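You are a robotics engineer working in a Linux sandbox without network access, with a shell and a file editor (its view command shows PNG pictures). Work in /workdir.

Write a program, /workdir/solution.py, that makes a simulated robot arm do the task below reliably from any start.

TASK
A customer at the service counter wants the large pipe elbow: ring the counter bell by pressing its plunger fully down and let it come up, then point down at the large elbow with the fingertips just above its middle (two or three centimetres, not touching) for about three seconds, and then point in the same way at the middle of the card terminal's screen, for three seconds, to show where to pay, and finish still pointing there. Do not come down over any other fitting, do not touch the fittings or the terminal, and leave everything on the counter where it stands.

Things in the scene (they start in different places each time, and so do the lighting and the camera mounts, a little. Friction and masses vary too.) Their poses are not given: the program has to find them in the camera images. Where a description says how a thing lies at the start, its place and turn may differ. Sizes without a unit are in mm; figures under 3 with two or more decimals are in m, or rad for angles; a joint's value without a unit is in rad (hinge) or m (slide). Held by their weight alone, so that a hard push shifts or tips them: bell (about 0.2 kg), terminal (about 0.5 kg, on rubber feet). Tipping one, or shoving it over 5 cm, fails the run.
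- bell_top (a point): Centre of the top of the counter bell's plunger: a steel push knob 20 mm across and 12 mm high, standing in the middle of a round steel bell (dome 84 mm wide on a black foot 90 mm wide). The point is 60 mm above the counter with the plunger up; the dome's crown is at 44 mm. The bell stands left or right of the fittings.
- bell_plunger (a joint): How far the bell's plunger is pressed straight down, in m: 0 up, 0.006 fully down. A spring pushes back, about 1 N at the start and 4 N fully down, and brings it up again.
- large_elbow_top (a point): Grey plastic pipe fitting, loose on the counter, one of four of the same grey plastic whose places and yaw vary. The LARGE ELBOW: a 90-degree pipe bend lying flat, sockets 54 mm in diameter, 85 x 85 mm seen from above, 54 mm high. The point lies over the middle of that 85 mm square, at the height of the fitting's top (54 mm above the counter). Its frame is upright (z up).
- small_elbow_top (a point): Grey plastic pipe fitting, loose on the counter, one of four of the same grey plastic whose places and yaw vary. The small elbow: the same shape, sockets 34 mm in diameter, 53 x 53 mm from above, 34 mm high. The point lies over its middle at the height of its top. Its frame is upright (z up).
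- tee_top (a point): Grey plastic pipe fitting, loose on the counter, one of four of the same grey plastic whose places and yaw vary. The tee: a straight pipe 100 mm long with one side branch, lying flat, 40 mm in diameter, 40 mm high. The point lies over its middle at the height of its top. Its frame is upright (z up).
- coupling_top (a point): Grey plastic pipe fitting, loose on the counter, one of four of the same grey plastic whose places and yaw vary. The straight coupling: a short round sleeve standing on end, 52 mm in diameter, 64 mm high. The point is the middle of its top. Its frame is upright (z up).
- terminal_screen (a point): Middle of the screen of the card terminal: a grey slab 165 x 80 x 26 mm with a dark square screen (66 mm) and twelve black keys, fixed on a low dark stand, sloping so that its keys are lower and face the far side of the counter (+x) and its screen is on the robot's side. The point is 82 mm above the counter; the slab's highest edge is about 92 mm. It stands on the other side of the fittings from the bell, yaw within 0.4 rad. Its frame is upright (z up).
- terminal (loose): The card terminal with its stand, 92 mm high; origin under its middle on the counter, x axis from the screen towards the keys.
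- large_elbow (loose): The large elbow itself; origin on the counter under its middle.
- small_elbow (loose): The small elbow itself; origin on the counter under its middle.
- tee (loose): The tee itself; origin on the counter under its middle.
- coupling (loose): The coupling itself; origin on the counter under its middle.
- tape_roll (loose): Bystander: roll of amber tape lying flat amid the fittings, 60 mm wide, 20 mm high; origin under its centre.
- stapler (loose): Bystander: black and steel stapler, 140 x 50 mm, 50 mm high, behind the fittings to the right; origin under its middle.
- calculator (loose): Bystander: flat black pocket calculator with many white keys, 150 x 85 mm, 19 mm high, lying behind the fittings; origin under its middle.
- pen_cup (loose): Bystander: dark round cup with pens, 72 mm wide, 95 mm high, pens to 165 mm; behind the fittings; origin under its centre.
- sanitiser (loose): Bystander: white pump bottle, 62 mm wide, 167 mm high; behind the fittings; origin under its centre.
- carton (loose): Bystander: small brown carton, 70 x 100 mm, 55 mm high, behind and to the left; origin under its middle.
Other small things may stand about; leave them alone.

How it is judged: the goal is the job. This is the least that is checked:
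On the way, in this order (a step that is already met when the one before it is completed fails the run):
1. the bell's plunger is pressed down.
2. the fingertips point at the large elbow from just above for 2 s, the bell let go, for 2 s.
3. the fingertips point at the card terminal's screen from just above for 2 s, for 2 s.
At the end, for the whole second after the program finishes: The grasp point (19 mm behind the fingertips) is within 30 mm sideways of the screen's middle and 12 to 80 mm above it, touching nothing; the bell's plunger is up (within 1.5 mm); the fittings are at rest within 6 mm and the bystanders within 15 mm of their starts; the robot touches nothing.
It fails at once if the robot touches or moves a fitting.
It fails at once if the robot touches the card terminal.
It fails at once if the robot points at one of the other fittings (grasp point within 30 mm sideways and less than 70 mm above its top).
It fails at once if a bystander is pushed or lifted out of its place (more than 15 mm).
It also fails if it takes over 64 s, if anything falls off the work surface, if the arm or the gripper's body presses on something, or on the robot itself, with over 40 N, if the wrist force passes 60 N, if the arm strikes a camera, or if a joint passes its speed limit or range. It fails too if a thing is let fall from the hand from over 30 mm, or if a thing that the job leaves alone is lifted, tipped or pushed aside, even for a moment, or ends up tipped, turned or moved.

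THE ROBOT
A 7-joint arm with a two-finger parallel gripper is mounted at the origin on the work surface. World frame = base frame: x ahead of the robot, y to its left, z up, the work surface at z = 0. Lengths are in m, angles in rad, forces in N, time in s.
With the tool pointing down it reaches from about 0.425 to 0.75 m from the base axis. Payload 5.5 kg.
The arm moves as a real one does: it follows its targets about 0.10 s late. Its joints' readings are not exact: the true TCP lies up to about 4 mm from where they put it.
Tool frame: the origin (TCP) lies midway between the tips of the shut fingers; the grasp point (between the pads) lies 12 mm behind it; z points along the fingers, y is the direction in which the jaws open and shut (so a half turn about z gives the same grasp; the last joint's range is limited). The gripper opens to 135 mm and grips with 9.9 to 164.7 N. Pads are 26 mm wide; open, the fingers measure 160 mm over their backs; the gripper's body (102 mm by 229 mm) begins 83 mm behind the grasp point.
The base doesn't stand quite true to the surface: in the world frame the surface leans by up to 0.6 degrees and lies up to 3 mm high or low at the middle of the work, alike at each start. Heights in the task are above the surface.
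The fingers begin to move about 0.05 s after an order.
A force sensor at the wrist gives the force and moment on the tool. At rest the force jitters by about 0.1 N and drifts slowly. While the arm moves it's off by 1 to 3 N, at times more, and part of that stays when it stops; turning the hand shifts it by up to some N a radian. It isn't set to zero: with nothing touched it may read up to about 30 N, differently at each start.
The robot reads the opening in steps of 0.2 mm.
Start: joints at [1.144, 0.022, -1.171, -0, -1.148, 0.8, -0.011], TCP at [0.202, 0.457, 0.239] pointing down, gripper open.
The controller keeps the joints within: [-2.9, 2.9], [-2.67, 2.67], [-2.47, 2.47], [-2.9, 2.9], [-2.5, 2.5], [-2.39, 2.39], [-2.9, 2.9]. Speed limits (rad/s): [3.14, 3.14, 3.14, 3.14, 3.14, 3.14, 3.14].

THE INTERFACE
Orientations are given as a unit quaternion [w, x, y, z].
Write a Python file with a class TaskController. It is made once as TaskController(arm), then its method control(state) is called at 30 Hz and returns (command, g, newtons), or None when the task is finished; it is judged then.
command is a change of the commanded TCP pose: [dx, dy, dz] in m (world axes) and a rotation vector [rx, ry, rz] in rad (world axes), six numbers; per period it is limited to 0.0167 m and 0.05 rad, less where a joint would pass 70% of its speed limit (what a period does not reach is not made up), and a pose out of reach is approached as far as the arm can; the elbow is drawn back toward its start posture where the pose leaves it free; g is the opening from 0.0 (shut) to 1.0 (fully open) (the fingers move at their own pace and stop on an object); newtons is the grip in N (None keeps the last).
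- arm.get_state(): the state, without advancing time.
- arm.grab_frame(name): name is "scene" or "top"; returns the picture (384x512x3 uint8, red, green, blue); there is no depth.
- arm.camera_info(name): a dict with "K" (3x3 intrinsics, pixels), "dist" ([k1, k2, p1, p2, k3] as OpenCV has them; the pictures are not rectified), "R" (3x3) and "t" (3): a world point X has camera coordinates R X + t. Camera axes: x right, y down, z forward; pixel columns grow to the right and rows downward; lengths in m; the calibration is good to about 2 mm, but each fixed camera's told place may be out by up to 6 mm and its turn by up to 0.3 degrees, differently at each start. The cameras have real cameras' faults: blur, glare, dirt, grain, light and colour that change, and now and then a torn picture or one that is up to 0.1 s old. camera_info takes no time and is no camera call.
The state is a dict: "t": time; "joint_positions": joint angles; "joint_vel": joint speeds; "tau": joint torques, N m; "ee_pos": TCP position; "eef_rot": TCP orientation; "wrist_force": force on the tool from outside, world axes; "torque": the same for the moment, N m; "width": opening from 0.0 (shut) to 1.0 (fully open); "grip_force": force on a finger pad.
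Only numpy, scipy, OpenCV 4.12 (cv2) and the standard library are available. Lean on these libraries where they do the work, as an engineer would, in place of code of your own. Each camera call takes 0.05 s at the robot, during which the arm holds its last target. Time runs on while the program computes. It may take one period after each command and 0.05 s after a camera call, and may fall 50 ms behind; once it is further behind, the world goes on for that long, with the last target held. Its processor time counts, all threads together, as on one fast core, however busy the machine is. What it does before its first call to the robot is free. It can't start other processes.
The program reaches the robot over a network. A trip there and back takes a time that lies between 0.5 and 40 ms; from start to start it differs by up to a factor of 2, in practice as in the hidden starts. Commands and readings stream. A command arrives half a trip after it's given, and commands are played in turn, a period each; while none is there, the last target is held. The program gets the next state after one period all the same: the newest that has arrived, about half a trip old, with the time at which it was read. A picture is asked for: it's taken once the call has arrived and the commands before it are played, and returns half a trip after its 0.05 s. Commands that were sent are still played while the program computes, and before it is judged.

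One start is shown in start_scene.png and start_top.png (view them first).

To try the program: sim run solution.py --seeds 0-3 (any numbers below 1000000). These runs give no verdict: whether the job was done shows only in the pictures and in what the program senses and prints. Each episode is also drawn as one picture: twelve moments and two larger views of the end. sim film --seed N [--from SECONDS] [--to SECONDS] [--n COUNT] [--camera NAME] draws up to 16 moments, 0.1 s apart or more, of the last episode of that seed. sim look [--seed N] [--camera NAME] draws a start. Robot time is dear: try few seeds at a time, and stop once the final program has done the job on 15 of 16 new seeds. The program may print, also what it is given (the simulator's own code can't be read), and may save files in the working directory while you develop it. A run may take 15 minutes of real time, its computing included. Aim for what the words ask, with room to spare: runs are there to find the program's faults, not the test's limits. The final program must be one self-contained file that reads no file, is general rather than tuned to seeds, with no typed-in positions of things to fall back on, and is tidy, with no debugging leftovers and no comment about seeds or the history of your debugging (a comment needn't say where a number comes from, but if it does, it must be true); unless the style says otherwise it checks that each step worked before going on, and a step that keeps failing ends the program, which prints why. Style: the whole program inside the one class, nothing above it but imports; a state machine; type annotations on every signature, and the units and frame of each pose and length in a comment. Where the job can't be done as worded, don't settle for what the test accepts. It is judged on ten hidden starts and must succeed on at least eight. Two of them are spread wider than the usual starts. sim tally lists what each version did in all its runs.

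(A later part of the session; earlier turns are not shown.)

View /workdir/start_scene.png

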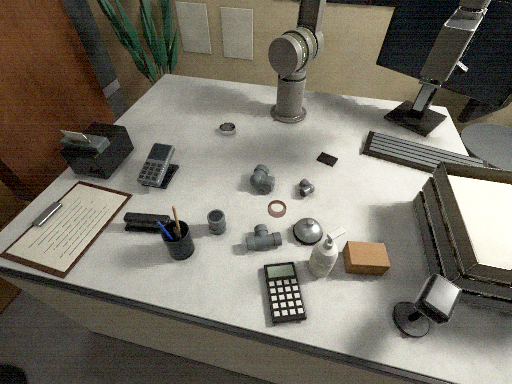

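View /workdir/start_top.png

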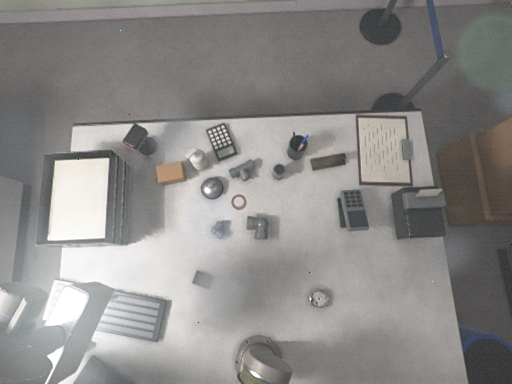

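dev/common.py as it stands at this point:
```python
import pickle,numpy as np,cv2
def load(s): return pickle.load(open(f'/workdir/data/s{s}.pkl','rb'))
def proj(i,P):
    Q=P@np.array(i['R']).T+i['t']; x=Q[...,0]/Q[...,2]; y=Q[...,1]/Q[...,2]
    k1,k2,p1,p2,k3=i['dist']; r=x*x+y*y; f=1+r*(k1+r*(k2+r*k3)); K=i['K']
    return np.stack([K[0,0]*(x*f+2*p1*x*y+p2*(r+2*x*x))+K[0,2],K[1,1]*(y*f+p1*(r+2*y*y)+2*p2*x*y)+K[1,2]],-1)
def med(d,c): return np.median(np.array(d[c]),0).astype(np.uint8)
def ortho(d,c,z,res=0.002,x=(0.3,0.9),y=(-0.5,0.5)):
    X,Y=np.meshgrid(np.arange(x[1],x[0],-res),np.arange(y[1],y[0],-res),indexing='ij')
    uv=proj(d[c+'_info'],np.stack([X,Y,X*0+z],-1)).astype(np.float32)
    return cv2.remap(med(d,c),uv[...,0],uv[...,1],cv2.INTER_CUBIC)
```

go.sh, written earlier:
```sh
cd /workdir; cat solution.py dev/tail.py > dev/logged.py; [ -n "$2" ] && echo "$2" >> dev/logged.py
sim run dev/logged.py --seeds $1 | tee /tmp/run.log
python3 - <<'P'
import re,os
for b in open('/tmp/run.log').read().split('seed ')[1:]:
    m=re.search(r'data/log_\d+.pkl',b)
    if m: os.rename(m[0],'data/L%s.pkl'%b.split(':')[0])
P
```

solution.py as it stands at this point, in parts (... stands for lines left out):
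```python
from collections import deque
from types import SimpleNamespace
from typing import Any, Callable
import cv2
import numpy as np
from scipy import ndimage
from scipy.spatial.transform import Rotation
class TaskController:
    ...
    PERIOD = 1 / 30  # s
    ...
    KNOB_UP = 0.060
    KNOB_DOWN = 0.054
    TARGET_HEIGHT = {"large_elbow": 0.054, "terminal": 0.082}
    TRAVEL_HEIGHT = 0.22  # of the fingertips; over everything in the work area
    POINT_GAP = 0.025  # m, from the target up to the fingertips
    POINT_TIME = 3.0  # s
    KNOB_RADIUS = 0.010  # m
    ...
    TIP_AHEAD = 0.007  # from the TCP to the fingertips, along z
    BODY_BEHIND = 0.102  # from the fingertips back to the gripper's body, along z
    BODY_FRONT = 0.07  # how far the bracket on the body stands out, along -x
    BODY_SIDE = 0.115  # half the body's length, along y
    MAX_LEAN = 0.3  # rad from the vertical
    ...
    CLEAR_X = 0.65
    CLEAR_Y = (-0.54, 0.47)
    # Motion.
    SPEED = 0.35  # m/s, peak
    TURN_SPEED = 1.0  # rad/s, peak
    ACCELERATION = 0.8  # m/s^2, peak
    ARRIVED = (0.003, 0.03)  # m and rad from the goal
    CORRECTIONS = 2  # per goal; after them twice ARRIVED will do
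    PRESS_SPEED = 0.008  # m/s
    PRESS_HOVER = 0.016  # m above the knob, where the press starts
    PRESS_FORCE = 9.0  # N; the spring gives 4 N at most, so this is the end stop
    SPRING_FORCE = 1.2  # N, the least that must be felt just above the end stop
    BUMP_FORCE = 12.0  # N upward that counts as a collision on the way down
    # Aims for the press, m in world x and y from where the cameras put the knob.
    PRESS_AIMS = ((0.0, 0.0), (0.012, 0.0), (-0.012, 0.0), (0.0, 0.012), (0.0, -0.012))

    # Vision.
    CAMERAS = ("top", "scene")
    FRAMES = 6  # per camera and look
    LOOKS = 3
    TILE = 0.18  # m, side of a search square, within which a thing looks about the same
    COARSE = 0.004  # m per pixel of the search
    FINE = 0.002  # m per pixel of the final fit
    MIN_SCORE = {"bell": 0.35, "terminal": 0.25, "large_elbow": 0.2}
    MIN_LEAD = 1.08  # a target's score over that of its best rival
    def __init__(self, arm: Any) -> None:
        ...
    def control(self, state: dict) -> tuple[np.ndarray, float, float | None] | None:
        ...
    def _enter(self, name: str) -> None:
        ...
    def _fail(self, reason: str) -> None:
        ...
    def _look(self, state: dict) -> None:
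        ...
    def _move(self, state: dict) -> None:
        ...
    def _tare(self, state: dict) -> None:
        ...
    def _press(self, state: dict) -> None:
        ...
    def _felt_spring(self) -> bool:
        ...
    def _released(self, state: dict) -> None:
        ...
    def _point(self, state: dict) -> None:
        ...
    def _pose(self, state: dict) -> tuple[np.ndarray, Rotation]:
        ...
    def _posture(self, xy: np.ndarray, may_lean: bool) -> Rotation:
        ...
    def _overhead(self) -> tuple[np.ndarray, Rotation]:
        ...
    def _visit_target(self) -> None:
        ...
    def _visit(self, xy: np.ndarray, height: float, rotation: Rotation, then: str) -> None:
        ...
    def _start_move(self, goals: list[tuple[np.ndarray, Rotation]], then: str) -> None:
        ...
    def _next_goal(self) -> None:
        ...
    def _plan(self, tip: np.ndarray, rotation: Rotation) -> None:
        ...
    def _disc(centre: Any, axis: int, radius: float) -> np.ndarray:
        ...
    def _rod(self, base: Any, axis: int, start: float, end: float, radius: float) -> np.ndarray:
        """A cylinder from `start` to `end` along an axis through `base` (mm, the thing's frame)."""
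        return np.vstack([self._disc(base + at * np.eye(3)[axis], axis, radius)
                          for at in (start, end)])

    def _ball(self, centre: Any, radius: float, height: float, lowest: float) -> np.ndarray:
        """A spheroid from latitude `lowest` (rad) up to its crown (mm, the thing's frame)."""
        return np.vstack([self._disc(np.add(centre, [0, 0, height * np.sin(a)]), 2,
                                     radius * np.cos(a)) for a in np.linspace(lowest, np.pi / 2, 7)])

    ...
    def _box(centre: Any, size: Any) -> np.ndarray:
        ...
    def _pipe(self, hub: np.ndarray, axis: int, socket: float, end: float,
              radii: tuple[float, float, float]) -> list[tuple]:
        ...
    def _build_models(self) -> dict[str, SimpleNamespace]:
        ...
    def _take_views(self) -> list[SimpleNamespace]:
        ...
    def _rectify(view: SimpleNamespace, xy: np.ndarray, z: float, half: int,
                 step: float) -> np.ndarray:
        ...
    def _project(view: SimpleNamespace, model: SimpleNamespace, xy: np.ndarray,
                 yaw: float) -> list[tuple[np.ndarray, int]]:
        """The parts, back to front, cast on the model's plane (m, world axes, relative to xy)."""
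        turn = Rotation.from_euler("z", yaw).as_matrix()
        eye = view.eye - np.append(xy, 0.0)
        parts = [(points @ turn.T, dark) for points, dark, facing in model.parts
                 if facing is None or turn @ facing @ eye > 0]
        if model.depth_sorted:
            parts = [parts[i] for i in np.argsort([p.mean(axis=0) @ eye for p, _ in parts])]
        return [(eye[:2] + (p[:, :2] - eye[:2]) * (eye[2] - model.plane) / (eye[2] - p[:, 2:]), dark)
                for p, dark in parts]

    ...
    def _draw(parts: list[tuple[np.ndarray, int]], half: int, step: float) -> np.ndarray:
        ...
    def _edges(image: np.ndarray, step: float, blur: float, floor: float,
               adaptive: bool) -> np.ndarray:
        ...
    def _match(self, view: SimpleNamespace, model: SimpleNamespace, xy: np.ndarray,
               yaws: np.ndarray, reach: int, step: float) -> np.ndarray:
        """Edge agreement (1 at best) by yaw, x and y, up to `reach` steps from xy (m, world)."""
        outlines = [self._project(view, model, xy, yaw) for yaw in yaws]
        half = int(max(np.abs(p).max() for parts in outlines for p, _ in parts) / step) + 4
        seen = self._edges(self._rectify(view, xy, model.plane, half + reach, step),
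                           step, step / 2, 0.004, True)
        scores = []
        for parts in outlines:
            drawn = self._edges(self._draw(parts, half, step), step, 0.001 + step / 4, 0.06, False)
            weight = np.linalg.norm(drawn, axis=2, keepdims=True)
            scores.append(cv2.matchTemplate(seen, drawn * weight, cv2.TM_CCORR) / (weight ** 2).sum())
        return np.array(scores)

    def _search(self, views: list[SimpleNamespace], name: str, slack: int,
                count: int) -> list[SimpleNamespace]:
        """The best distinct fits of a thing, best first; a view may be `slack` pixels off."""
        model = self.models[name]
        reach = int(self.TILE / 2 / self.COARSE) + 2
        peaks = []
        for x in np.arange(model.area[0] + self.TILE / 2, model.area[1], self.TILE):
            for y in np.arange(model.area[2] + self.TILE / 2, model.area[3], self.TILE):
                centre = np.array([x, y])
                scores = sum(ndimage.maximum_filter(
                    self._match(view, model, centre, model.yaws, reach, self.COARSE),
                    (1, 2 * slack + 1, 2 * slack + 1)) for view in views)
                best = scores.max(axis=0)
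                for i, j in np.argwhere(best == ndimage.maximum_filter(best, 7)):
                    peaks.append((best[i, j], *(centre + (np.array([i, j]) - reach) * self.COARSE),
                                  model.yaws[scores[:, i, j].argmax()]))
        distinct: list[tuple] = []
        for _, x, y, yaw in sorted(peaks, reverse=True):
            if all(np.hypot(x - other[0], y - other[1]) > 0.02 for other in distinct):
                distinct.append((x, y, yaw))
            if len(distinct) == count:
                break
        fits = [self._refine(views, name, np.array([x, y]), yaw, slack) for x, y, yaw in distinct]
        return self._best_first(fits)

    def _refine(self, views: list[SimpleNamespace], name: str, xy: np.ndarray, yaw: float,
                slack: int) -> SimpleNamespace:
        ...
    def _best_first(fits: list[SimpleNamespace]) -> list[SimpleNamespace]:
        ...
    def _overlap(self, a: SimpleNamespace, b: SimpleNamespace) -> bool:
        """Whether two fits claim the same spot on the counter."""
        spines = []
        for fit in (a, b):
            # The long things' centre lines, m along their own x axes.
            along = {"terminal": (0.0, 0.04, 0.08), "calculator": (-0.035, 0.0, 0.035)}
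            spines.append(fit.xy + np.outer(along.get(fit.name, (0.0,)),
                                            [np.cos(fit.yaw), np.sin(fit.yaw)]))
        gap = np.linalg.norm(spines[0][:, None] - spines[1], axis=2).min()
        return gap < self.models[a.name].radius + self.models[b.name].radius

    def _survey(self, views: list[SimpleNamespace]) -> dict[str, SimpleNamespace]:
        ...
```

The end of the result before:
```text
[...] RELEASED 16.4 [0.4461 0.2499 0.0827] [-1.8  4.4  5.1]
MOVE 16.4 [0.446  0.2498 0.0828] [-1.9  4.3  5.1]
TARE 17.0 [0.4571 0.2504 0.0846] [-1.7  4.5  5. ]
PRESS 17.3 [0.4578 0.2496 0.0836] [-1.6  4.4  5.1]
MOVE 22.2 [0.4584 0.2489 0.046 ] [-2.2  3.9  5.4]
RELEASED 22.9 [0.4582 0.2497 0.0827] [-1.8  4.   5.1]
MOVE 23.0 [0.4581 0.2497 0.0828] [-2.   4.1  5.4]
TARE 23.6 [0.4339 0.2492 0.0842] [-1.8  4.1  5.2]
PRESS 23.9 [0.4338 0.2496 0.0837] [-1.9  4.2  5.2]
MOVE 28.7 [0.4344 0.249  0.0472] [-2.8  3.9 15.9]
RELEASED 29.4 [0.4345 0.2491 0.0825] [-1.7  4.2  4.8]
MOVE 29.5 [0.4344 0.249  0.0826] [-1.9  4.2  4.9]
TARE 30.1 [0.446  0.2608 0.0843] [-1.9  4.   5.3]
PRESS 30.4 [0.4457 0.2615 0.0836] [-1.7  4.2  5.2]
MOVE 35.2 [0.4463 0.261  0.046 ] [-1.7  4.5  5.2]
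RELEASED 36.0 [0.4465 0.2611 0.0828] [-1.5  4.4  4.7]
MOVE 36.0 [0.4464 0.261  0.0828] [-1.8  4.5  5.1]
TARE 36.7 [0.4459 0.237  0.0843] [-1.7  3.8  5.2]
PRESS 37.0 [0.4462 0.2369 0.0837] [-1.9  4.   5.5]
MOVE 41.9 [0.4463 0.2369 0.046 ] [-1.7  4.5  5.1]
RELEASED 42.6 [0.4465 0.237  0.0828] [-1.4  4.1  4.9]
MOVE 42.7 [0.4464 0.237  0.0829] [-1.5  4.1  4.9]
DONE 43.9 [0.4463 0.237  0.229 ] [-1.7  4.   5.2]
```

```bash
cd /workdir/dev; python3 - <<'E'
from common import *
L=pickle.load(open('../data/L8.pkl','rb')); r=[]
b=L['places']['bell']-[.029,0]
for n,st,c in L['shots']:
    f,i=c['scene']; u,v=proj(i,np.array([*b,.06])); W=lambda p:tuple(np.rint((proj(i,np.array(p))-[u,v])*12+[200,300]).astype(int))
    im=cv2.warpAffine(np.mean(f,0).astype(np.uint8),np.array([[12,0,200-12*u],[0,12,300-12*v]]),(400,550),flags=cv2.INTER_CUBIC)
    im=cv2.normalize(im,None,0,255,cv2.NORM_MINMAX); cv2.circle(im,(200,300),3,(255,0,0),-1)
    t=st['ee_pos']-[0,0,.007]
    cv2.polylines(im,[np.array([W(t+[x*.013,y*.0125,0]) for x,y in((1,1),(1,-1),(-1,-1),(-1,1))])],True,(0,255,0)); r.append(im)
cv2.imwrite('/tmp/a.png',np.hstack(r)[...,::-1])
from scipy.spatial.transform import Rotation as Rot
for s in(1,2,3,19,24,8):
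    l=pickle.load(open(f'../data/L{s}.pkl','rb'))['log']; ii=[i for i,x in enumerate(l) if x[0]=='PRESS']; k=max(ii,key=lambda i:l[i][1]['wrist_force'][2])
    F=np.array([x[1]['wrist_force'] for x in l]);T=np.array([x[1]['torque'] for x in l]); R=Rot.from_quat(l[k][1]['eef_rot'],scalar_first=True).inv()
    print(s,R.apply(F[k+2:k+6].mean(0)-F[k-45:k-30].mean(0)).round(2),R.apply(T[k+2:k+6].mean(0)-T[k-45:k-30].mean(0)).round(3))
E
sim film --seed 8 --from 27.5 --to 29 --n 4 --camera scene
```

View /tmp/a.png

```text
1 [  3.1   -0.53 -15.54] [0.233 0.846 0.019]
2 [  1.09   2.82 -12.94] [-0.666  0.35   0.004]
3 [ -1.04  -1.45 -12.41] [ 0.312 -0.256 -0.012]
19 [ -1.86   3.01 -13.27] [-0.734 -0.297  0.024]
24 [  2.38  -1.62 -13.99] [ 0.525  0.555 -0.029]
8 [  2.6   -0.8  -13.57] [ 0.16   0.759 -0.013]
picture: /workdir/dev/pics/part_0_8.png
```

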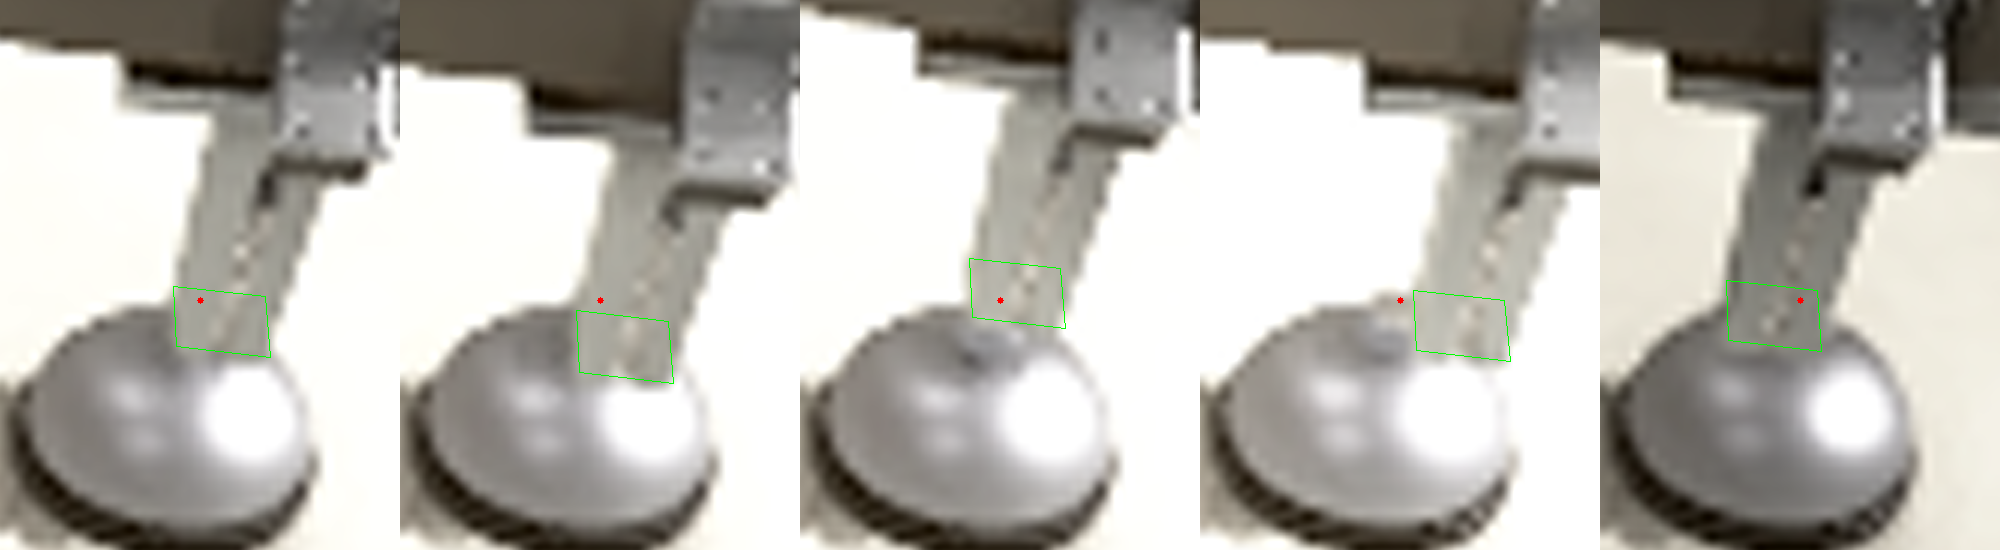

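```bash
cd /workdir/dev; rm -rf pics; python3 - <<'E'
import pickle,numpy as np
np.set_printoptions(precision=2,suppress=True)
l=pickle.load(open('../data/L8.pkl','rb'))['log']
P=[x[1] for x in l if 23.8<x[1]['t']<29.0]
for st in P[45::3]: print(round(st['t'],2),st['ee_pos']*1000-[0,0,7],st['wrist_force']-P[0]['wrist_force'],st['torque']-P[0]['torque'],st['width'])
E
```

```text
25.32 [434.01 249.72  66.72] [0.09 0.21 0.23] [ 0.01 -0.01  0.01] 0.0032258064516129032
25.42 [433.97 249.7   65.76] [-0.19 -0.17 -0.14] [-0.01 -0.01 -0.  ] 0.0032258064516129032
25.52 [433.95 249.69  64.88] [-0.15  0.44 -0.11] [-0.01 -0.01  0.01] 0.0032258064516129032
25.62 [433.95 249.69  64.05] [-0.19  0.04  0.01] [ 0.01 -0.   -0.01] 0.0032258064516129032
25.72 [434.05 249.48  63.24] [ 0.13 -0.11 -0.07] [-0. -0.  0.] 0.0032258064516129032
25.82 [434.33 248.99  62.45] [-0.09  0.17 -0.05] [ 0.01 -0.01  0.01] 0.0032258064516129032
25.92 [434.33 248.99  61.65] [0.05 0.27 0.13] [-0.01 -0.01  0.01] 0.0032258064516129032
26.02 [434.33 248.99  60.85] [-0.07  0.07  0.28] [ 0.   -0.02  0.01] 0.0032258064516129032
26.12 [434.33 248.99  60.05] [-0.36  0.17  0.1 ] [-0.   -0.02  0.01] 0.0032258064516129032
26.22 [434.33 248.99  59.25] [-0.01  0.38 -0.15] [ 0.02 -0.01  0.01] 0.0032258064516129032
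26.32 [434.33 248.99  58.45] [0.26 0.31 0.06] [ 0.01 -0.03  0.01] 0.0032258064516129032
26.42 [434.33 248.99  57.64] [0.31 0.34 0.21] [-0.01 -0.01 -0.  ] 0.0032258064516129032
26.52 [434.36 249.01  56.9 ] [0.24 0.35 1.12] [-0.01  0.03  0.  ] 0.0032258064516129032
26.62 [434.37 249.01  56.13] [0.04 0.18 0.97] [0.01 0.06 0.  ] 0.0032258064516129032
26.72 [434.37 249.02  55.34] [-0.26  0.37  1.74] [-0.    0.05  0.  ] 0.0032258064516129032
26.82 [434.38 249.02  54.54] [-0.37  0.56  1.9 ] [-0.02  0.06 -0.  ] 0.0032258064516129032
26.92 [434.38 249.02  53.74] [-0.61  0.51  2.47] [0.01 0.08 0.02] 0.0032258064516129032
27.02 [434.39 249.02  52.94] [-0.38  0.17  2.85] [0.   0.09 0.01] 0.0032258064516129032
27.12 [434.39 249.03  52.14] [-0.02 -0.02  3.19] [0.01 0.08 0.  ] 0.0032258064516129032
27.22 [434.39 249.03  51.34] [-0.24  0.09  3.33] [0.02 0.1  0.01] 0.0032258064516129032
27.32 [434.4  249.03  50.54] [-0.16  0.42  4.19] [0.03 0.12 0.01] 0.0032258064516129032
27.42 [434.38 249.02  49.53] [0.24 0.31 0.17] [ 0.03 -0.05  0.01] 0.0032258064516129032
27.52 [434.32 248.98  48.67] [0.76 0.28 0.61] [ 0.03 -0.11  0.01] 0.0032258064516129032
27.62 [434.32 248.98  47.93] [0.57 0.14 0.54] [ 0.03 -0.11  0.02] 0.0032258064516129032
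27.72 [434.33 248.98  47.18] [0.43 0.11 0.52] [ 0.02 -0.12  0.01] 0.0032258064516129032
27.82 [434.33 248.99  46.41] [0.71 0.27 0.35] [ 0.03 -0.11  0.  ] 0.0032258064516129032
27.92 [434.34 248.99  45.63] [ 0.32 -0.    0.77] [ 0.03 -0.13  0.02] 0.0032258064516129032
28.02 [434.34 249.    44.84] [0.32 0.3  0.62] [ 0.03 -0.13  0.  ] 0.0032258064516129032
28.12 [434.35 249.    44.05] [0.21 0.24 0.52] [ 0.03 -0.12 -0.  ] 0.0032258064516129032
28.22 [434.35 249.    43.25] [0.16 0.02 0.92] [ 0.03 -0.14 -0.  ] 0.0032258064516129032
28.32 [434.35 249.    42.46] [0.24 0.   0.53] [ 0.03 -0.14  0.  ] 0.0032258064516129032
28.42 [434.36 249.    41.66] [0.43 0.32 0.61] [ 0.03 -0.15  0.01] 0.0032258064516129032
28.52 [434.36 249.    40.86] [0.74 0.24 0.32] [ 0.04 -0.15 -0.01] 0.0032258064516129032
28.62 [434.37 249.01  40.31] [-0.49 -0.12  7.98] [-0.02  0.22  0.01] 0.0032258064516129032
28.72 [434.38 249.02  40.13] [-2.1  -0.45 15.26] [-0.12  0.67  0.02] 0.0032258064516129032
28.82 [434.38 249.02  40.12] [-2.35 -0.5  15.36] [-0.14  0.74  0.01] 0.0032258064516129032
28.92 [435.05 249.4   40.76] [-0.07 -0.36 -1.66] [-0.04  0.07  0.01] 0.0032258064516129032
```

```bash
cd /workdir; sed -i 's/0\.012, 0\.0)/0.014, 0.0)/g; s/(0\.0, 0\.012), (0\.0, -0\.012)/(0.0, 0.014), (0.0, -0.014)/; s/PRESS_HOVER = 0.016/PRESS_HOVER = 0.014/' solution.py
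cd dev; bash go.sh 10 "
_L=TaskController
class TaskController(_L):
    def _survey(s,v):
        f=super()._survey(v); f['bell'].xy=f['bell'].xy+[-0.025,0]; return f"; cd ..; sed -n 1,290p solution.py; awk 'length>100{print FILENAME": "FNR}' solution.py
```

```text
seed 10: ran (40.13 s, 6.17 s of it while the program computed)
  peaks (forces smoothed over 0.04 s; joint_speed as a share of its limit): {'wrist_N': 15.5, 'joint_speed': 0.22}
  printed:
    bell at [ 0.346 -0.317] m, match 0.65
    terminal at [0.5   0.304] m, match 0.52
    large_elbow at [ 0.441 -0.175] m, match 0.53
    the plunger was not felt, trying again
    bell rung
    pointed at large_elbow
    pointed at terminal
    data/log_1799215372823614602.pkl counter_z -0.004246106018059574
seed 10 drawn, picture: /workdir/pics/film_36_10.png
1 run
from collections import deque
from types import SimpleNamespace
from typing import Any, Callable

import cv2
import numpy as np
from scipy import ndimage
from scipy.spatial.transform import Rotation


class TaskController:
    """Rings the counter bell, then points at the large elbow and at the terminal's screen.

    States: LOOK -> MOVE -> TARE -> PRESS -> MOVE -> RELEASED -> MOVE -> POINT (elbow)
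    -> MOVE -> POINT (screen) -> DONE. A step that keeps failing leads to DONE through _fail.

    Things are found by drawing their shapes as each camera would see them and matching the
    edges. Unless a comment says otherwise, lengths are in m, angles in rad, forces in N and
    times in s, and poses are in the world frame (x ahead, y left, z up, counter at z = 0).
    """

    PERIOD = 1 / 30  # s

    # Heights above the counter, m.
    KNOB_UP = 0.060
    KNOB_DOWN = 0.054
    TARGET_HEIGHT = {"large_elbow": 0.054, "terminal": 0.082}
    TRAVEL_HEIGHT = 0.22  # of the fingertips; over everything in the work area

    POINT_GAP = 0.025  # m, from the target up to the fingertips
    POINT_TIME = 3.0  # s
    KNOB_RADIUS = 0.010  # m

    # The hand, m in the tool frame.
    TIP_AHEAD = 0.007  # from the TCP to the fingertips, along z
    BODY_BEHIND = 0.102  # from the fingertips back to the gripper's body, along z
    BODY_FRONT = 0.07  # how far the bracket on the body stands out, along -x
    BODY_SIDE = 0.115  # half the body's length, along y
    MAX_LEAN = 0.3  # rad from the vertical
    # Limits for the body when it is low (m, world): tall things line the back and the sides.
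    CLEAR_X = 0.65
    CLEAR_Y = (-0.54, 0.47)

    # Motion.
    SPEED = 0.35  # m/s, peak
    TURN_SPEED = 1.0  # rad/s, peak
    ACCELERATION = 0.8  # m/s^2, peak
    ARRIVED = (0.003, 0.03)  # m and rad from the goal
    CORRECTIONS = 2  # per goal; after them twice ARRIVED will do
    PRESS_SPEED = 0.008  # m/s
    PRESS_HOVER = 0.014  # m above the knob, where the press starts
    PRESS_FORCE = 9.0  # N; the spring gives 4 N at most, so this is the end stop
    SPRING_FORCE = 1.2  # N, the least that must be felt just above the end stop
    BUMP_FORCE = 12.0  # N upward that counts as a collision on the way down
    # Aims for the press, m in world x and y from where the cameras put the knob.
    PRESS_AIMS = ((0.0, 0.0), (0.014, 0.0), (-0.014, 0.0), (0.0, 0.014), (0.0, -0.014))

    # Vision.
    CAMERAS = ("top", "scene")
    FRAMES = 6  # per camera and look
    LOOKS = 3
    TILE = 0.18  # m, side of a search square, within which a thing looks about the same
    COARSE = 0.004  # m per pixel of the search
    FINE = 0.002  # m per pixel of the final fit
    MIN_SCORE = {"bell": 0.35, "terminal": 0.25, "large_elbow": 0.2}
    MIN_LEAD = 1.08  # a target's score over that of its best rival

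    def __init__(self, arm: Any) -> None:
        cv2.setNumThreads(1)
        self.arm = arm
        self.models = self._build_models()
        self.states: dict[str, Callable[[dict], None]] = {
            "LOOK": self._look, "MOVE": self._move, "TARE": self._tare, "PRESS": self._press,
            "RELEASED": self._released, "POINT": self._point}
        self.state = "LOOK"
        self.ticks = 0  # periods spent in the present state
        self.looks = 0
        self.presses = 0
        self.places: dict[str, np.ndarray] = {}  # x, y of the knob, elbow and screen, m, world
        self.targets = ["large_elbow", "terminal"]  # still to be pointed at
        self.counter_z = 0.0  # m, the counter's height as the arm reads it
        self.forces: deque = deque(maxlen=6)  # latest wrist forces, N, world
        self.free_force = np.zeros(3)  # wrist force with nothing touched, N, world
        self.trace: list[tuple[float, float]] = []  # press: fingertip height in m, push in N
        self.rung = False
        self.goals: deque = deque()  # fingertip poses still to be reached, m, world
        self.route: deque = deque()  # commanded poses to the first goal, one per period
        self.descending = False
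        self.after_move = "DONE"
        self.settling = 0  # periods since the route ran out
        self.corrections = 0
        # The commanded fingertip position (m, world) and tool orientation.
        self.tip, self.rotation = self._pose(arm.get_state())

    def control(self, state: dict) -> tuple[np.ndarray, float, float | None] | None:
        """Runs the present state and sends the change it made to the commanded pose."""
        if self.state == "DONE":
            return None
        self.forces.append(np.array(state["wrist_force"]))
        self.ticks += 1
        tip, rotation = self.tip.copy(), self.rotation
        self.states[self.state](state)
        ahead = [0.0, 0.0, self.TIP_AHEAD]
        shift = self.tip - self.rotation.apply(ahead) - (tip - rotation.apply(ahead))
        turn = (self.rotation * rotation.inv()).as_rotvec()
        return np.concatenate([shift, turn]), 0.0, None

    # ------------------------------------------------------------------ states

    def _enter(self, name: str) -> None:
        self.state, self.ticks = name, 0

    def _fail(self, reason: str) -> None:
        """Draws the hand straight up and ends the program."""
        print(f"Giving up: {reason}")
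        self._start_move([self._overhead()], "DONE")

    def _look(self, state: dict) -> None:
        """Finds the three targets while the arm is still out of the cameras' way."""
        if self.ticks < 3:
            return
        self.looks += 1
        found = self._survey(self._take_views())
        unsure = [name for name, least in self.MIN_SCORE.items() if name not in found
                  or found[name].score < max(least, self.MIN_LEAD * found[name].rival)]
        if not unsure:
            for name in self.MIN_SCORE:
                self.places[name] = found[name].xy
                print(f"{name} at {np.round(found[name].xy, 3)} m, match {found[name].score:.2f}")
            self._visit(self.places["bell"], self.KNOB_UP + self.PRESS_HOVER,
                        self._posture(self.places["bell"], True), "TARE")
        elif self.looks >= self.LOOKS:
            self._fail(f"could not make out: {', '.join(unsure)}")

    def _move(self, state: dict) -> None:
        """Goes from goal to goal, checking at each that the hand has come to rest there."""
        push = np.mean(self.forces, axis=0)[2] - self.free_force[2]
        if self.descending and push > self.BUMP_FORCE:
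            self._fail("met something on the way down")
            return
        if self.route:
            self.tip, self.rotation = self.route.popleft()
            return
        self.settling += 1
        if self.settling < 8 or (np.abs(state["joint_vel"]).max() > 0.03 and self.settling < 30):
            return
        tip, rotation = self._pose(state)
        miss, twist = self.goals[0][0] - tip, self.goals[0][1] * rotation.inv()
        error = max(np.linalg.norm(miss) / self.ARRIVED[0], twist.magnitude() / self.ARRIVED[1])
        allowed = 1.0 if self.corrections < self.CORRECTIONS else 2.0
        if error < allowed or self.after_move == "DONE":
            self.goals.popleft()
            self._next_goal()
        elif self.corrections < self.CORRECTIONS:
            self.corrections += 1
            self._plan(self.tip + miss, twist * self.rotation)
        else:
            self._fail(f"the arm stays {np.linalg.norm(miss) * 1000:.0f} mm from its goal")

    def _tare(self, state: dict) -> None:
        """Reads the force sensor's zero just above the knob."""
        if self.ticks < self.forces.maxlen:
            return
        if state["width"] > 0.03:
            if self.ticks > 60:
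                self._fail("the fingers do not shut")
            return
        self.free_force = np.mean(self.forces, axis=0)
        self.trace = []
        self.presses += 1
        self._enter("PRESS")

    def _press(self, state: dict) -> None:
        """Creeps down until the plunger meets its end stop, then backs off."""
        height = self._pose(state)[0][2]
        push = self.forces[-1][2] - self.free_force[2]
        self.trace.append((height, push))
        if push < self.PRESS_FORCE and height > self.KNOB_DOWN - 0.015:
            self.tip = self.tip - [0.0, 0.0, self.PRESS_SPEED * self.PERIOD]
            return
        self.rung = push >= self.PRESS_FORCE and self._felt_spring()
        if self.rung:
            # A leaning fingertip meets the knob's rim, and so stops a little higher.
            down = self.rotation.apply([0.0, 0.0, 1.0])
            rim = self.KNOB_RADIUS * np.hypot(down[0], down[1])
            self.counter_z = height - rim - self.KNOB_DOWN
        hover = np.append(self.tip[:2], self.KNOB_UP + self.PRESS_HOVER)
        self._start_move([(hover, self.rotation)], "RELEASED")

    def _felt_spring(self) -> bool:
        """Whether the press ran through the plunger's sprung stroke before it met a stop."""
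        heights, pushes = np.array(self.trace).T
        above = heights - heights[-1]  # m over the stop
        sprung = pushes[(above > 0.0007) & (above < 0.0035)]
        free = pushes[above > 0.007][-15:]
        return (len(sprung) > 0 and len(free) > 0
                and np.median(sprung) - np.median(free) > self.SPRING_FORCE)

    def _released(self, state: dict) -> None:
        """Goes on if the bell was rung; else tries again a little to one side."""
        if self.rung:
            print("bell rung")
            self._visit_target()
        elif self.presses < len(self.PRESS_AIMS):
            print("the plunger was not felt, trying again")
            aim = self.places["bell"] + self.PRESS_AIMS[self.presses]
            self._start_move([(np.append(aim, self.tip[2]), self.rotation)], "TARE")
        else:
            self._fail("the bell's plunger was never felt going down")

    def _point(self, state: dict) -> None:
        """Holds still over the present target."""
        if self.ticks * self.PERIOD < self.POINT_TIME:
            return
        print(f"pointed at {self.targets.pop(0)}")
        if self.targets:
            self._visit_target()
        else:
            self._enter("DONE")

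    # ------------------------------------------------------------------ motion

    def _pose(self, state: dict) -> tuple[np.ndarray, Rotation]:
        """The measured fingertip position (m, world) and tool orientation."""
        rotation = Rotation.from_quat(state["eef_rot"], scalar_first=True)
        return state["ee_pos"] + rotation.apply([0.0, 0.0, self.TIP_AHEAD]), rotation

    def _posture(self, xy: np.ndarray, may_lean: bool) -> Rotation:
        """Tool orientation (world) at xy (m, world): down, the body along the nearest border.

        If it may, the hand also leans away from that border as far as the body needs.
        """
        heading, room = 0.0, self.CLEAR_X - xy[0]  # rad about world z, m
        for border in self.CLEAR_Y:
            side = np.sign(border)
            if side * (border - xy[1]) < self.BODY_SIDE:
                heading, room = side * np.pi / 2, side * (border - xy[1])
        lean = np.clip((self.BODY_FRONT - room) / self.BODY_BEHIND, 0.0, self.MAX_LEAN)
        return Rotation.from_euler("yz", [np.pi - (lean if may_lean else 0.0), heading])

    def _overhead(self) -> tuple[np.ndarray, Rotation]:
        """The fingertip pose (m, world) straight above the present one, at travelling height."""
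        return np.append(self.tip[:2], max(self.tip[2], self.TRAVEL_HEIGHT)), self.rotation

    def _visit_target(self) -> None:
        """Sets off to point at the next target."""
        name = self.targets[0]
        height = self.counter_z + self.TARGET_HEIGHT[name] + self.POINT_GAP
        self._visit(self.places[name], height, self._posture(self.places[name], False), "POINT")

    def _visit(self, xy: np.ndarray, height: float, rotation: Rotation, then: str) -> None:
        """Goes straight up, across, and straight down to fingertips at xy, height (m, world)."""
        self._start_move([self._overhead(), (np.append(xy, self.TRAVEL_HEIGHT), rotation),
                          (np.append(xy, height), rotation)], then)

    def _start_move(self, goals: list[tuple[np.ndarray, Rotation]], then: str) -> None:
        """Starts through a list of fingertip poses (m, world); state `then` follows."""
        self.goals, self.after_move = deque(goals), then
        self._enter("MOVE")
        self._next_goal()

    def _next_goal(self) -> None:
        """Plans the way to the first goal left, or ends the move."""
        if not self.goals:
            self._enter(self.after_move)
            return
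        self.corrections = 0
        self.descending = self.goals[0][0][2] < self.tip[2] - 0.05
        self.free_force = np.mean(self.forces, axis=0)
        self._plan(*self.goals[0])

    def _plan(self, tip: np.ndarray, rotation: Rotation) -> None:
        """Lays a smooth route to a fingertip pose (m, world), on an arc about the base axis."""
        a, b = (np.array([np.hypot(p[0], p[1]), np.arctan2(p[1], p[0]), p[2]])
                for p in (self.tip, tip))  # radius m, bearing rad, height m
        length = np.linalg.norm((b - a) * [1.0, max(a[0], b[0]), 1.0])
        turn = (rotation * self.rotation.inv()).as_rotvec()
        duration = np.pi / 2 * max(length / self.SPEED, np.linalg.norm(turn) / self.TURN_SPEED,
                                   np.sqrt(2 * length / self.ACCELERATION))
        phases = np.linspace(0.0, np.pi, int(duration / self.PERIOD) + 2)[1:]
        self.route.clear()
        self.settling = 0
        for share in (1 - np.cos(phases)) / 2:
            radius, bearing, z = a + share * (b - a)
            self.route.append((np.array([radius * np.cos(bearing), radius * np.sin(bearing), z]),
                               Rotation.from_rotvec(share * turn) * self.rotation))

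    # ------------------------------------------------------------------ shapes

    @staticmethod
solution.py: 305
solution.py: 413
solution.py: 456
```

```bash
cd /workdir; python3 - <<'E'
s=open('solution.py').read()
def rep(a,b):
    global s
    assert s.count(a)==1,a
    s=s.replace(a,b)
rep('''        return np.vstack([self._disc(np.add(centre, [0, 0, height * np.sin(a)]), 2,
                                     radius * np.cos(a)) for a in np.linspace(lowest, np.pi / 2, 7)])
''','''        return np.vstack([
            self._disc(np.add(centre, [0, 0, height * np.sin(a)]), 2, radius * np.cos(a))
            for a in np.linspace(lowest, np.pi / 2, 7)])
''')
rep('''        return [(eye[:2] + (p[:, :2] - eye[:2]) * (eye[2] - model.plane) / (eye[2] - p[:, 2:]), dark)
                for p, dark in parts]
''','''        drop = eye[2] - model.plane
        return [(eye[:2] + (p[:, :2] - eye[:2]) * drop / (eye[2] - p[:, 2:]), dark)
                for p, dark in parts]
''')
rep('''            scores.append(cv2.matchTemplate(seen, drawn * weight, cv2.TM_CCORR) / (weight ** 2).sum())
''','''            template = drawn * weight / (weight ** 2).sum()
            scores.append(cv2.matchTemplate(seen, template, cv2.TM_CCORR))
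''')
rep('''        if push < self.PRESS_FORCE and height > self.KNOB_DOWN - 0.015:''','''        if push < self.PRESS_FORCE and height > self.KNOB_DOWN - self.PRESS_BEYOND:''')
rep('''    PRESS_FORCE =''','''    PRESS_BEYOND = 0.015  # m under the expected end stop, where the knob counts as missed
    PRESS_FORCE =''')
rep('''        self.descending = self.goals[0][0][2] < self.tip[2] - 0.05
''','''        self.descending = self.goals[0][0][2] < self.tip[2] - 0.05  # by over 0.05 m
''')
rep('''        spines = []
        for fit in (a, b):
            # The long things' centre lines, m along their own x axes.
            along = {"terminal": (0.0, 0.04, 0.08), "calculator": (-0.035, 0.0, 0.035)}
            spines.append(fit.xy + np.outer(along.get(fit.name, (0.0,)),
                                            [np.cos(fit.yaw), np.sin(fit.yaw)]))
''','''        # The long things' centre lines, m along their own x axes.
        along = {"terminal": (0.0, 0.04, 0.08), "calculator": (-0.035, 0.0, 0.035)}
        spines = [fit.xy + np.outer(along.get(fit.name, 0.0), [np.cos(fit.yaw), np.sin(fit.yaw)])
                  for fit in (a, b)]
''')
rep('''            if all(np.hypot(x - other[0]''','''            # Peaks within 0.02 m of a better one are the same find.
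            if all(np.hypot(x - other[0]''')
open('solution.py','w').write(s)
E
awk 'length>100{print FNR}' solution.py; sim run solution.py --seeds 1000-1003; sim run solution.py --seeds 1004-1007
```

```text
seed 1000: ran (32.14 s, 6.33 s of it while the program computed)
  peaks (forces smoothed over 0.04 s; joint_speed as a share of its limit): {'wrist_N': 15.52, 'joint_speed': 0.2}
  printed:
    bell at [0.426 0.268] m, match 0.61
    terminal at [ 0.419 -0.34 ] m, match 0.50
    large_elbow at [0.642 0.188] m, match 0.44
    bell rung
    pointed at large_elbow
    pointed at terminal
seed 1001: ran (32.97 s, 6.2 s of it while the program computed)
  peaks (forces smoothed over 0.04 s; joint_speed as a share of its limit): {'wrist_N': 15.27, 'joint_speed': 0.21}
  printed:
    bell at [ 0.554 -0.256] m, match 0.65
    terminal at [0.467 0.154] m, match 0.53
    large_elbow at [0.67  0.028] m, match 0.49
    bell rung
    pointed at large_elbow
    pointed at terminal
seed 1002: ran (30.57 s, 5.99 s of it while the program computed)
  peaks (forces smoothed over 0.04 s; joint_speed as a share of its limit): {'wrist_N': 16.69, 'joint_speed': 0.36}
  printed:
    bell at [0.34 0.36] m, match 0.59
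    terminal at [ 0.497 -0.246] m, match 0.57
    large_elbow at [0.599 0.034] m, match 0.46
    bell rung
    pointed at large_elbow
    pointed at terminal
seed 1003: ran (29.94 s, 6.19 s of it while the program computed)
  peaks (forces smoothed over 0.04 s; joint_speed as a share of its limit): {'wrist_N': 14.83, 'joint_speed': 0.19}
  printed:
    bell at [0.531 0.238] m, match 0.61
    terminal at [ 0.384 -0.166] m, match 0.56
    large_elbow at [ 0.482 -0.01 ] m, match 0.49
    bell rung
    pointed at large_elbow
    pointed at terminal
seed 1000 drawn, picture: /workdir/pics/film_40_1000.png
seed 1001 drawn, picture: /workdir/pics/film_40_1001.png
seed 1002 drawn, picture: /workdir/pics/film_40_1002.png
seed 1003 drawn, picture: /workdir/pics/film_40_1003.png
4 run
seed 1004: ran (31.68 s, 6.3 s of it while the program computed)
  peaks (forces smoothed over 0.04 s; joint_speed as a share of its limit): {'wrist_N': 15.11, 'joint_speed': 0.22}
  printed:
    bell at [0.578 0.218] m, match 0.61
    terminal at [ 0.326 -0.393] m, match 0.54
    large_elbow at [0.446 0.142] m, match 0.48
    bell rung
    pointed at large_elbow
    pointed at terminal
seed 1005: ran (33.77 s, 6.33 s of it while the program computed)
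  peaks (forces smoothed over 0.04 s; joint_speed as a share of its limit): {'wrist_N': 13.68, 'joint_speed': 0.21}
  printed:
    bell at [ 0.47  -0.261] m, match 0.62
    terminal at [0.505 0.35 ] m, match 0.44
    large_elbow at [ 0.591 -0.179] m, match 0.48
    bell rung
    pointed at large_elbow
    pointed at terminal
seed 1006: ran (30.8 s, 6.16 s of it while the program computed)
  peaks (forces smoothed over 0.04 s; joint_speed as a share of its limit): {'wrist_N': 15.37, 'joint_speed': 0.31}
  printed:
    bell at [0.484 0.36 ] m, match 0.60
    terminal at [ 0.507 -0.345] m, match 0.55
    large_elbow at [ 0.538 -0.07 ] m, match 0.51
    bell rung
    pointed at large_elbow
    pointed at terminal
seed 1007: ran (30.92 s, 6.32 s of it while the program computed)
  peaks (forces smoothed over 0.04 s; joint_speed as a share of its limit): {'wrist_N': 13.56, 'joint_speed': 0.2}
  printed:
    bell at [0.589 0.286] m, match 0.48
    terminal at [ 0.481 -0.254] m, match 0.56
    large_elbow at [0.454 0.151] m, match 0.52
    bell rung
    pointed at large_elbow
    pointed at terminal
seed 1004 drawn, picture: /workdir/pics/film_44_1004.png
seed 1005 drawn, picture: /workdir/pics/film_44_1005.png
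seed 1006 drawn, picture: /workdir/pics/film_44_1006.png
seed 1007 drawn, picture: /workdir/pics/film_44_1007.png
4 run
```

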